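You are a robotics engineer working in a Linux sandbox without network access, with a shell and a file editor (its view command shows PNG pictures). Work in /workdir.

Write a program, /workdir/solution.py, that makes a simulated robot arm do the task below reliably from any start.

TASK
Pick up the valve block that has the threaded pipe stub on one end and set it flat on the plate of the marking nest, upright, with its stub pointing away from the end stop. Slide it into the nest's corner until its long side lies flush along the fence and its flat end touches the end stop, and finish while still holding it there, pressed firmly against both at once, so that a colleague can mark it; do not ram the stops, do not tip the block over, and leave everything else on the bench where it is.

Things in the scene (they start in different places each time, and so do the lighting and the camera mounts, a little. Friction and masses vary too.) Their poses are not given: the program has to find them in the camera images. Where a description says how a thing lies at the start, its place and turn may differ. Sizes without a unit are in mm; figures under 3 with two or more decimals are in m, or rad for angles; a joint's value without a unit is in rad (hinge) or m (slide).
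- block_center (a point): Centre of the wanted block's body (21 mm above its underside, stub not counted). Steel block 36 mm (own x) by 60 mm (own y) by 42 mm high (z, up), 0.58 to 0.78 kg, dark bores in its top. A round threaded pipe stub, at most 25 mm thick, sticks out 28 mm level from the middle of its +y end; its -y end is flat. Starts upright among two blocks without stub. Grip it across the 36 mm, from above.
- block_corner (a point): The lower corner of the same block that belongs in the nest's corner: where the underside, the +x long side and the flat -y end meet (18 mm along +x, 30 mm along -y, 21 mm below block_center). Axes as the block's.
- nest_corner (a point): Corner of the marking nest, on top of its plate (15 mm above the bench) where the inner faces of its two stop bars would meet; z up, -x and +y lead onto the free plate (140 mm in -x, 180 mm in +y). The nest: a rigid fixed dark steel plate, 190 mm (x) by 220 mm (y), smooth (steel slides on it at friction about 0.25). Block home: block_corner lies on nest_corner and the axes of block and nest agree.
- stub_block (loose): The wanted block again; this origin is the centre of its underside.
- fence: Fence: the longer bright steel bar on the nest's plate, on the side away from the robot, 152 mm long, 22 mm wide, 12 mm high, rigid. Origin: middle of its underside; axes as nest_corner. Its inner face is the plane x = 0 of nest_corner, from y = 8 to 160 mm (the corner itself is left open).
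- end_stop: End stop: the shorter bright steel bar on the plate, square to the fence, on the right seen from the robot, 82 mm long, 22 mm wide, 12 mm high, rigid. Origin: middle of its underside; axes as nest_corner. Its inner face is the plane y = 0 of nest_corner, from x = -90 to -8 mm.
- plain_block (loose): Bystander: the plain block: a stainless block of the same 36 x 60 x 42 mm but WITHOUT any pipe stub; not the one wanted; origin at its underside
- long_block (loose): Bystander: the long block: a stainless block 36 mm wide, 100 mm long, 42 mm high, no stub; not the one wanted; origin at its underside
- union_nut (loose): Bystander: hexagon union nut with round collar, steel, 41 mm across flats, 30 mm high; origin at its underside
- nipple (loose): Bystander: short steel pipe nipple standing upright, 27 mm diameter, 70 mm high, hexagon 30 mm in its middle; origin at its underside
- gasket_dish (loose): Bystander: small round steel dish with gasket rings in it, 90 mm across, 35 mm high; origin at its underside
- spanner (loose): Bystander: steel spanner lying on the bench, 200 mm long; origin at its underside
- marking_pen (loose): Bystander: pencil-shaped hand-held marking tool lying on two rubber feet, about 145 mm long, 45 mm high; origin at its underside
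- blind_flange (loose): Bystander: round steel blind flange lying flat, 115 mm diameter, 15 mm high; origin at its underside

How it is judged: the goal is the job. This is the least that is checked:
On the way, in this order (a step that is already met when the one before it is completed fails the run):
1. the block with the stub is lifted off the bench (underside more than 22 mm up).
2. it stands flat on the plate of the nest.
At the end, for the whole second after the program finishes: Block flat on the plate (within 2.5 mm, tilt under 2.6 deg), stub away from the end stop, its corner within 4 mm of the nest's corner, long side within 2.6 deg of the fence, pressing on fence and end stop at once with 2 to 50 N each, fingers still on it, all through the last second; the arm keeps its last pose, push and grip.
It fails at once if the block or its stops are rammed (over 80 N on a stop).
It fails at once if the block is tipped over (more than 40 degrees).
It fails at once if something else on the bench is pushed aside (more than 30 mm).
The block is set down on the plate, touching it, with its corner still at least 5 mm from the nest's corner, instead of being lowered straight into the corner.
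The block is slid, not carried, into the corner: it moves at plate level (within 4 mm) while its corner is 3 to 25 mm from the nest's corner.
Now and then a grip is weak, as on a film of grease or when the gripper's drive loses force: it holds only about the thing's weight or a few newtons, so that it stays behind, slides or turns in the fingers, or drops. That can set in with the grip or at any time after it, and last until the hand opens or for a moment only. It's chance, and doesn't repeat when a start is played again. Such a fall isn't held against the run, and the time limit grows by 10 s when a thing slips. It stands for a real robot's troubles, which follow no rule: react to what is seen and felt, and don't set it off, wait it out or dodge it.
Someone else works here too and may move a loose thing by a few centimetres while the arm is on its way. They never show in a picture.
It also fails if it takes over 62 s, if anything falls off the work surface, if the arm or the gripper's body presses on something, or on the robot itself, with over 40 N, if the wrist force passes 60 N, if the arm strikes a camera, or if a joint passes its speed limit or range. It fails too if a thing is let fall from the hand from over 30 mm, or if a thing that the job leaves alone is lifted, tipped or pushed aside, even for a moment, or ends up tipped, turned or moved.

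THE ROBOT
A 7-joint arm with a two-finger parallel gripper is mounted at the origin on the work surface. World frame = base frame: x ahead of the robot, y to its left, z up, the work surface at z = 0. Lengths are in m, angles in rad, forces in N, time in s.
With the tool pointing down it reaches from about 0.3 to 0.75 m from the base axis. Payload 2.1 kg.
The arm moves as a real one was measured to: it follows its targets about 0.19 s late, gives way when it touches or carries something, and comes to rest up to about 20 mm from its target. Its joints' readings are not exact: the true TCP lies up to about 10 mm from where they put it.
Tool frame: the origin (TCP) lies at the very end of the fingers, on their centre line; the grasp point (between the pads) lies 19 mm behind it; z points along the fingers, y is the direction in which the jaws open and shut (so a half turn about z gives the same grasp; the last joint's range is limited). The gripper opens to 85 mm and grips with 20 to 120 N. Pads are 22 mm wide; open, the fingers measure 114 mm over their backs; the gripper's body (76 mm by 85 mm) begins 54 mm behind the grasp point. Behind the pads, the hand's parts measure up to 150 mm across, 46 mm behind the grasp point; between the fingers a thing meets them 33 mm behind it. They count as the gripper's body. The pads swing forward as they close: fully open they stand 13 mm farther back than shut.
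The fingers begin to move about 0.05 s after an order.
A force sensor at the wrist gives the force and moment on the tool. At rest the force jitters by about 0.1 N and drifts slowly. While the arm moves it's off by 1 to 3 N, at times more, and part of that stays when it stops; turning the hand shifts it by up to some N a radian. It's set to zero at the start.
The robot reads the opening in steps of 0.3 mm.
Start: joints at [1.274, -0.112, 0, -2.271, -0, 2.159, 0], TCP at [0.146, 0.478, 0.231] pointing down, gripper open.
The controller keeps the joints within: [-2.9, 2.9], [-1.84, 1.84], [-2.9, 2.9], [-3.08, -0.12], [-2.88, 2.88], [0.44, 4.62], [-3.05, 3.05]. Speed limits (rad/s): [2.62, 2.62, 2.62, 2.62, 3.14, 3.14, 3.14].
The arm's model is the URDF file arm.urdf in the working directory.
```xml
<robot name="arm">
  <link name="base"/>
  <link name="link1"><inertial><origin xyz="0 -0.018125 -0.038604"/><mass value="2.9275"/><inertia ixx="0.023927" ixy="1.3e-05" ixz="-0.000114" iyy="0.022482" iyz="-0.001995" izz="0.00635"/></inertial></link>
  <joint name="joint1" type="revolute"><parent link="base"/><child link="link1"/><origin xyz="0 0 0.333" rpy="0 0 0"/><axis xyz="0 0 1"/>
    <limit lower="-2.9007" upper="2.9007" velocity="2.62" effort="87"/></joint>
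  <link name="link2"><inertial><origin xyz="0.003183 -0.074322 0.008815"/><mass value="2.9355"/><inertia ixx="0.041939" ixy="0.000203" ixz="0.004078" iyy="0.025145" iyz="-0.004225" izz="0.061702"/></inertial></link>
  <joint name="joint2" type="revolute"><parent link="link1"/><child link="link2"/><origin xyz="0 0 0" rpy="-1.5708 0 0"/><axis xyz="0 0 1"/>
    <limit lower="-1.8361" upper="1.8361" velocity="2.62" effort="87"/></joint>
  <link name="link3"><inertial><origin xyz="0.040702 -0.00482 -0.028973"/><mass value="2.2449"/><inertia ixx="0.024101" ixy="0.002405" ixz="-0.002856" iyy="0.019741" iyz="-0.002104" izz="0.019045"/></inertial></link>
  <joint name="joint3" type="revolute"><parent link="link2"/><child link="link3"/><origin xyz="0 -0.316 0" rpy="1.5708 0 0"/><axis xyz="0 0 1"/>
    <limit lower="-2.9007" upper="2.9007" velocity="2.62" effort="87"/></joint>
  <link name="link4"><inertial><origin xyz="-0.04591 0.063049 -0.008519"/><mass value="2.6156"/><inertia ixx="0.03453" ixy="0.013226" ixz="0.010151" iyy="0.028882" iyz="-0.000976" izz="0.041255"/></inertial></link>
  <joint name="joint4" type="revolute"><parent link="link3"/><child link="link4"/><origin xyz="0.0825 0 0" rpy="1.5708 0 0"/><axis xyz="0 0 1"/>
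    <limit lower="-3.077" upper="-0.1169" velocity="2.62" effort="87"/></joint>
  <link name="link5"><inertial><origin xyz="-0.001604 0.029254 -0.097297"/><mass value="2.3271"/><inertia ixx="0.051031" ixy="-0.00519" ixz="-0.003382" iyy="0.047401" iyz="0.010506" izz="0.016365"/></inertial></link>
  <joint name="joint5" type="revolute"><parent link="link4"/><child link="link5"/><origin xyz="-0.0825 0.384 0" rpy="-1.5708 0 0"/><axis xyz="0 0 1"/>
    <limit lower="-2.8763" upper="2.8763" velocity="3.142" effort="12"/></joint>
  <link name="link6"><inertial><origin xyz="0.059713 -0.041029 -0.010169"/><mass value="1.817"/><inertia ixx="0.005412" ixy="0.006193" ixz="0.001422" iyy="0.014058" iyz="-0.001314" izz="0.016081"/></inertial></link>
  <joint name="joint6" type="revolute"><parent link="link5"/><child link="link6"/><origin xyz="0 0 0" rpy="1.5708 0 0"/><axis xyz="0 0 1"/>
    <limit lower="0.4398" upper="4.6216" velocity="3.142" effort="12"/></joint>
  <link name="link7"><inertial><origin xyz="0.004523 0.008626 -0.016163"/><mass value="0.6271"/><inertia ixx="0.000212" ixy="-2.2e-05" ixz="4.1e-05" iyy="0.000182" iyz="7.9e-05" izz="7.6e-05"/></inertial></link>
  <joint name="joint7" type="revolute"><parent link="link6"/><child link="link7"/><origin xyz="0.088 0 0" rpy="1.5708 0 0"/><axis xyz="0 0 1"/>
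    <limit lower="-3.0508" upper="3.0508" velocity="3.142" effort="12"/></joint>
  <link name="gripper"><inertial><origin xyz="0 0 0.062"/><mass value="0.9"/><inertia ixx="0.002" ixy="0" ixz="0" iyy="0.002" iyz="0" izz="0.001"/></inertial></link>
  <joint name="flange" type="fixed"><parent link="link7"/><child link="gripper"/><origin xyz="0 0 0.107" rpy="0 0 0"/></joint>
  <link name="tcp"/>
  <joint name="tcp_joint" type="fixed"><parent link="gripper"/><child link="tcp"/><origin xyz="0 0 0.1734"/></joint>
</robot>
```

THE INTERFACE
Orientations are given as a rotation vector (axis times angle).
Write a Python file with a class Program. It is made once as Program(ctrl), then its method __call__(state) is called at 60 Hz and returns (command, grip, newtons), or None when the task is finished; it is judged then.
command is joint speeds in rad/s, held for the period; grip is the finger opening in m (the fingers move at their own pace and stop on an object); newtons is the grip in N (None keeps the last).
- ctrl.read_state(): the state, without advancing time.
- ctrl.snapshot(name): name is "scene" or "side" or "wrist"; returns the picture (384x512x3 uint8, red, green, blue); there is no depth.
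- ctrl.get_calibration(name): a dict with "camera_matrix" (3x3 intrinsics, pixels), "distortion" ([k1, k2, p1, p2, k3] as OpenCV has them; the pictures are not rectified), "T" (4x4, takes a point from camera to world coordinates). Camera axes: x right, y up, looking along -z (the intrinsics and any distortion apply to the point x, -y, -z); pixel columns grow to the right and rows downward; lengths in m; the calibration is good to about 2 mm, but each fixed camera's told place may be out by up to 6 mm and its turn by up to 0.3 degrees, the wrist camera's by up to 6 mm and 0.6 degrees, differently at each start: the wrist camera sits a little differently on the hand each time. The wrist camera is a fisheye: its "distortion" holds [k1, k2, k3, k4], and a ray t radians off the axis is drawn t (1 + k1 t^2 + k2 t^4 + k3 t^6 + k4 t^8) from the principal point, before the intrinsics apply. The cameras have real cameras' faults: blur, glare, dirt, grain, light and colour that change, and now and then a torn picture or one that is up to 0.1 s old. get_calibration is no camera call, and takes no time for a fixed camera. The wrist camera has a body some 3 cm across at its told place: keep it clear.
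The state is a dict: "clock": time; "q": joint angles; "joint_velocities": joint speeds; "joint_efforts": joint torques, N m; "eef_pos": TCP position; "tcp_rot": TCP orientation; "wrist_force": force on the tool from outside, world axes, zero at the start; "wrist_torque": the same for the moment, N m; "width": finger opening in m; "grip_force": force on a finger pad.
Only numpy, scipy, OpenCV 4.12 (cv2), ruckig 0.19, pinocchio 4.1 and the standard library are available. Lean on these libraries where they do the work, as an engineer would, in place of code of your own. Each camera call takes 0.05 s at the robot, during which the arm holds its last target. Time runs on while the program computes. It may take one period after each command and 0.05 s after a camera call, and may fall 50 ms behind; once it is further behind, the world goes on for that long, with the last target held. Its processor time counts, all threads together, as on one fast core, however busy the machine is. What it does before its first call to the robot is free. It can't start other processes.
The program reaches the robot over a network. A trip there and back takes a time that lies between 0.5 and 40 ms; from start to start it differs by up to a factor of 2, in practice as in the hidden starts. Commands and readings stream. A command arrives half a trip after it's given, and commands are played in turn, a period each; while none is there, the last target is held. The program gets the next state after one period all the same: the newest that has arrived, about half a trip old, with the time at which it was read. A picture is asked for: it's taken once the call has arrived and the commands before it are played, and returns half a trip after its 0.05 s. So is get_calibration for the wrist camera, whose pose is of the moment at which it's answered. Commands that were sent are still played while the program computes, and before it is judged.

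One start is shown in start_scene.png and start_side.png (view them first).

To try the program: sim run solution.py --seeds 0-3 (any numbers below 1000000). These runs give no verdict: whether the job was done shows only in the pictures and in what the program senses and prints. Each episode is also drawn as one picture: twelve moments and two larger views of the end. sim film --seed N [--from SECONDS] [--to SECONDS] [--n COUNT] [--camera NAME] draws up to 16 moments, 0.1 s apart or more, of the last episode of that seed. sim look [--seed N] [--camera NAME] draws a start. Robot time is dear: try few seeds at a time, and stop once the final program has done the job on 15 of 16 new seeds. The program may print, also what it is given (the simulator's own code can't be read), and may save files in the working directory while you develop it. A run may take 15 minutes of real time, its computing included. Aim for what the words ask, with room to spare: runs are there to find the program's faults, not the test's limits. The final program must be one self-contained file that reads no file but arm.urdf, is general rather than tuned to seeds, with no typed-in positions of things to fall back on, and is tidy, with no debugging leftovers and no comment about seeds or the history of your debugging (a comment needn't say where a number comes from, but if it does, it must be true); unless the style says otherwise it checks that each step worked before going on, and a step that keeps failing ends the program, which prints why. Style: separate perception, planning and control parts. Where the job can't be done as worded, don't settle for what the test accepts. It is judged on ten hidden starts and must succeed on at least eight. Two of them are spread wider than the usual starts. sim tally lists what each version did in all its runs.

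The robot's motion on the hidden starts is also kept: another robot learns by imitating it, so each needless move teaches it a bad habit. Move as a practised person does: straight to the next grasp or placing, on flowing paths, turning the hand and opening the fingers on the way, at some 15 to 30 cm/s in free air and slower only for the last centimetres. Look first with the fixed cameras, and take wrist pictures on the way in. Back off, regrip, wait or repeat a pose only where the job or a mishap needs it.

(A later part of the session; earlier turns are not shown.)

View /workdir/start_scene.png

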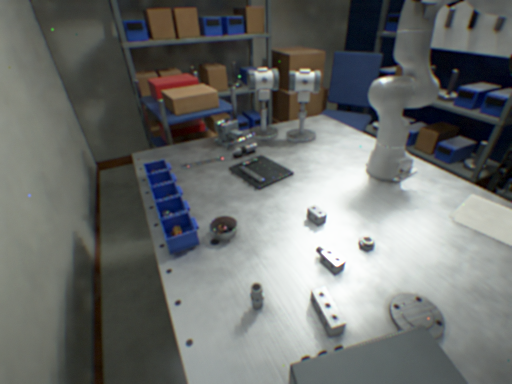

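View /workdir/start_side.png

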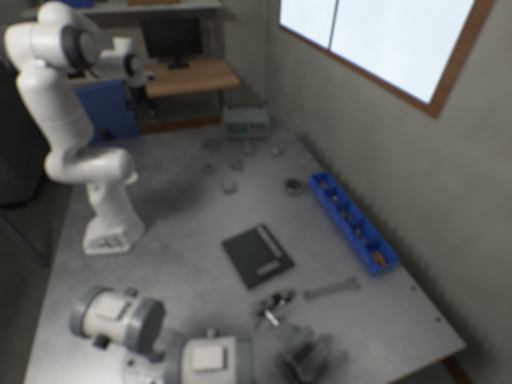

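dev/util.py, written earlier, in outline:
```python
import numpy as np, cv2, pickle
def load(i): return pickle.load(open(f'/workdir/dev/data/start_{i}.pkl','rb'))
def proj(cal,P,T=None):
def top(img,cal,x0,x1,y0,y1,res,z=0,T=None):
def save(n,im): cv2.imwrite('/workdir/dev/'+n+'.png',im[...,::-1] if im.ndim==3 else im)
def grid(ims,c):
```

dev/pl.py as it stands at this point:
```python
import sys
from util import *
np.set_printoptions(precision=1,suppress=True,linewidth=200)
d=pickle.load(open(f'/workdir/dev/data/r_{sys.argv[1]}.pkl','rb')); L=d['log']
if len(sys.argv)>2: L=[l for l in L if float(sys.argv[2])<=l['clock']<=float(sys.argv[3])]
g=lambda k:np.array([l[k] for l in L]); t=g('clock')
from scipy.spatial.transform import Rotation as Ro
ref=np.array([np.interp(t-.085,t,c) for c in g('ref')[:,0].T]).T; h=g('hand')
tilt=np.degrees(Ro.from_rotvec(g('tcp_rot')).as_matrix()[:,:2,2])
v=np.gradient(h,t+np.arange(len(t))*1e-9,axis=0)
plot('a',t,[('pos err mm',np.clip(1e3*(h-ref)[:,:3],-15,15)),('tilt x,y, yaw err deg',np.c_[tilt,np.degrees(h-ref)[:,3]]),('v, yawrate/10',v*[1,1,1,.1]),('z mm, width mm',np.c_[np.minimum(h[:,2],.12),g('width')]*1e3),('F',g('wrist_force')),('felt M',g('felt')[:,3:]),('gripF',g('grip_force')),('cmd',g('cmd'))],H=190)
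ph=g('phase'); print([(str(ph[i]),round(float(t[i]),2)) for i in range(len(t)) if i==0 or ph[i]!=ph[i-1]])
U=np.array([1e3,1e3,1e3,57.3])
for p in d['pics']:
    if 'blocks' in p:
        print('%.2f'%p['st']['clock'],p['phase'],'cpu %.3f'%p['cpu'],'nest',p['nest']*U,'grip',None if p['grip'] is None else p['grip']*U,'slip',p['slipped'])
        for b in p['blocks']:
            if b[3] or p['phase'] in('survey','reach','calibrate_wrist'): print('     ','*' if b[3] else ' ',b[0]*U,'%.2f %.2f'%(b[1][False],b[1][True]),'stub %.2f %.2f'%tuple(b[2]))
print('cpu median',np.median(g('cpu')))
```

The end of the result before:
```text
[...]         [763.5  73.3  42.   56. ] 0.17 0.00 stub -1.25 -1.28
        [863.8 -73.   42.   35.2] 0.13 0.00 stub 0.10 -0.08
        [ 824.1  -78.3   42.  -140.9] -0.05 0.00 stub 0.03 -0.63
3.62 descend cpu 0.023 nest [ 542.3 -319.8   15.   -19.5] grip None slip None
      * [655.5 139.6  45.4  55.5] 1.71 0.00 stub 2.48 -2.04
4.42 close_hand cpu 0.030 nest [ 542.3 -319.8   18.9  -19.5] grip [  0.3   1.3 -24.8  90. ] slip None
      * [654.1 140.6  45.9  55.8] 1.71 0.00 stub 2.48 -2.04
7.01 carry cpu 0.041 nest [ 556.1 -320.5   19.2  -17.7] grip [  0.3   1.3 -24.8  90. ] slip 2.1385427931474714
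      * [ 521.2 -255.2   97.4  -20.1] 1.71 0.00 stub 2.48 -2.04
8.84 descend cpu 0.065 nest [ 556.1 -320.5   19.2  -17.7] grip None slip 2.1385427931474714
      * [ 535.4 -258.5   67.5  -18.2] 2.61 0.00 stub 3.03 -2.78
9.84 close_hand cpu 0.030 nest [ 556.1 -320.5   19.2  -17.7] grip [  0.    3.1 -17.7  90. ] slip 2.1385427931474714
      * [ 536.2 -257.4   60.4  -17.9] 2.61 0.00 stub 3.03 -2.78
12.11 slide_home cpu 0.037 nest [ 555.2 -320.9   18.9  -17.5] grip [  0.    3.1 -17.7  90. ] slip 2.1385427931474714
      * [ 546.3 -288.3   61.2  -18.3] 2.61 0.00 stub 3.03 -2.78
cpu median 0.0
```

View /workdir/dev/a.png

View /workdir/pics/film_24_0.png

```bash
cd /workdir/dev; cat > pics.py <<'E'
import sys
from util import *
d=pickle.load(open(f'/workdir/dev/data/r_{sys.argv[1]}.pkl','rb')); ims=[]
for p in d['pics']:
    if p['name']=='wrist' and p['st']['clock']>float(sys.argv[2]):
        im=cv2.resize(p['im'][130:290,166:346],None,fx=2.7,fy=2.7,interpolation=cv2.INTER_CUBIC); im=(255*(im/255.)**.7).astype('u1')
        cv2.putText(im,'%.2f %s'%(p['st']['clock'],p['phase']),(4,16),0,.6,(255,0,0),2); ims.append(im)
save('b',grid(ims[:12],4))
E
python pics.py 0 2.5
```

View /workdir/dev/b.png

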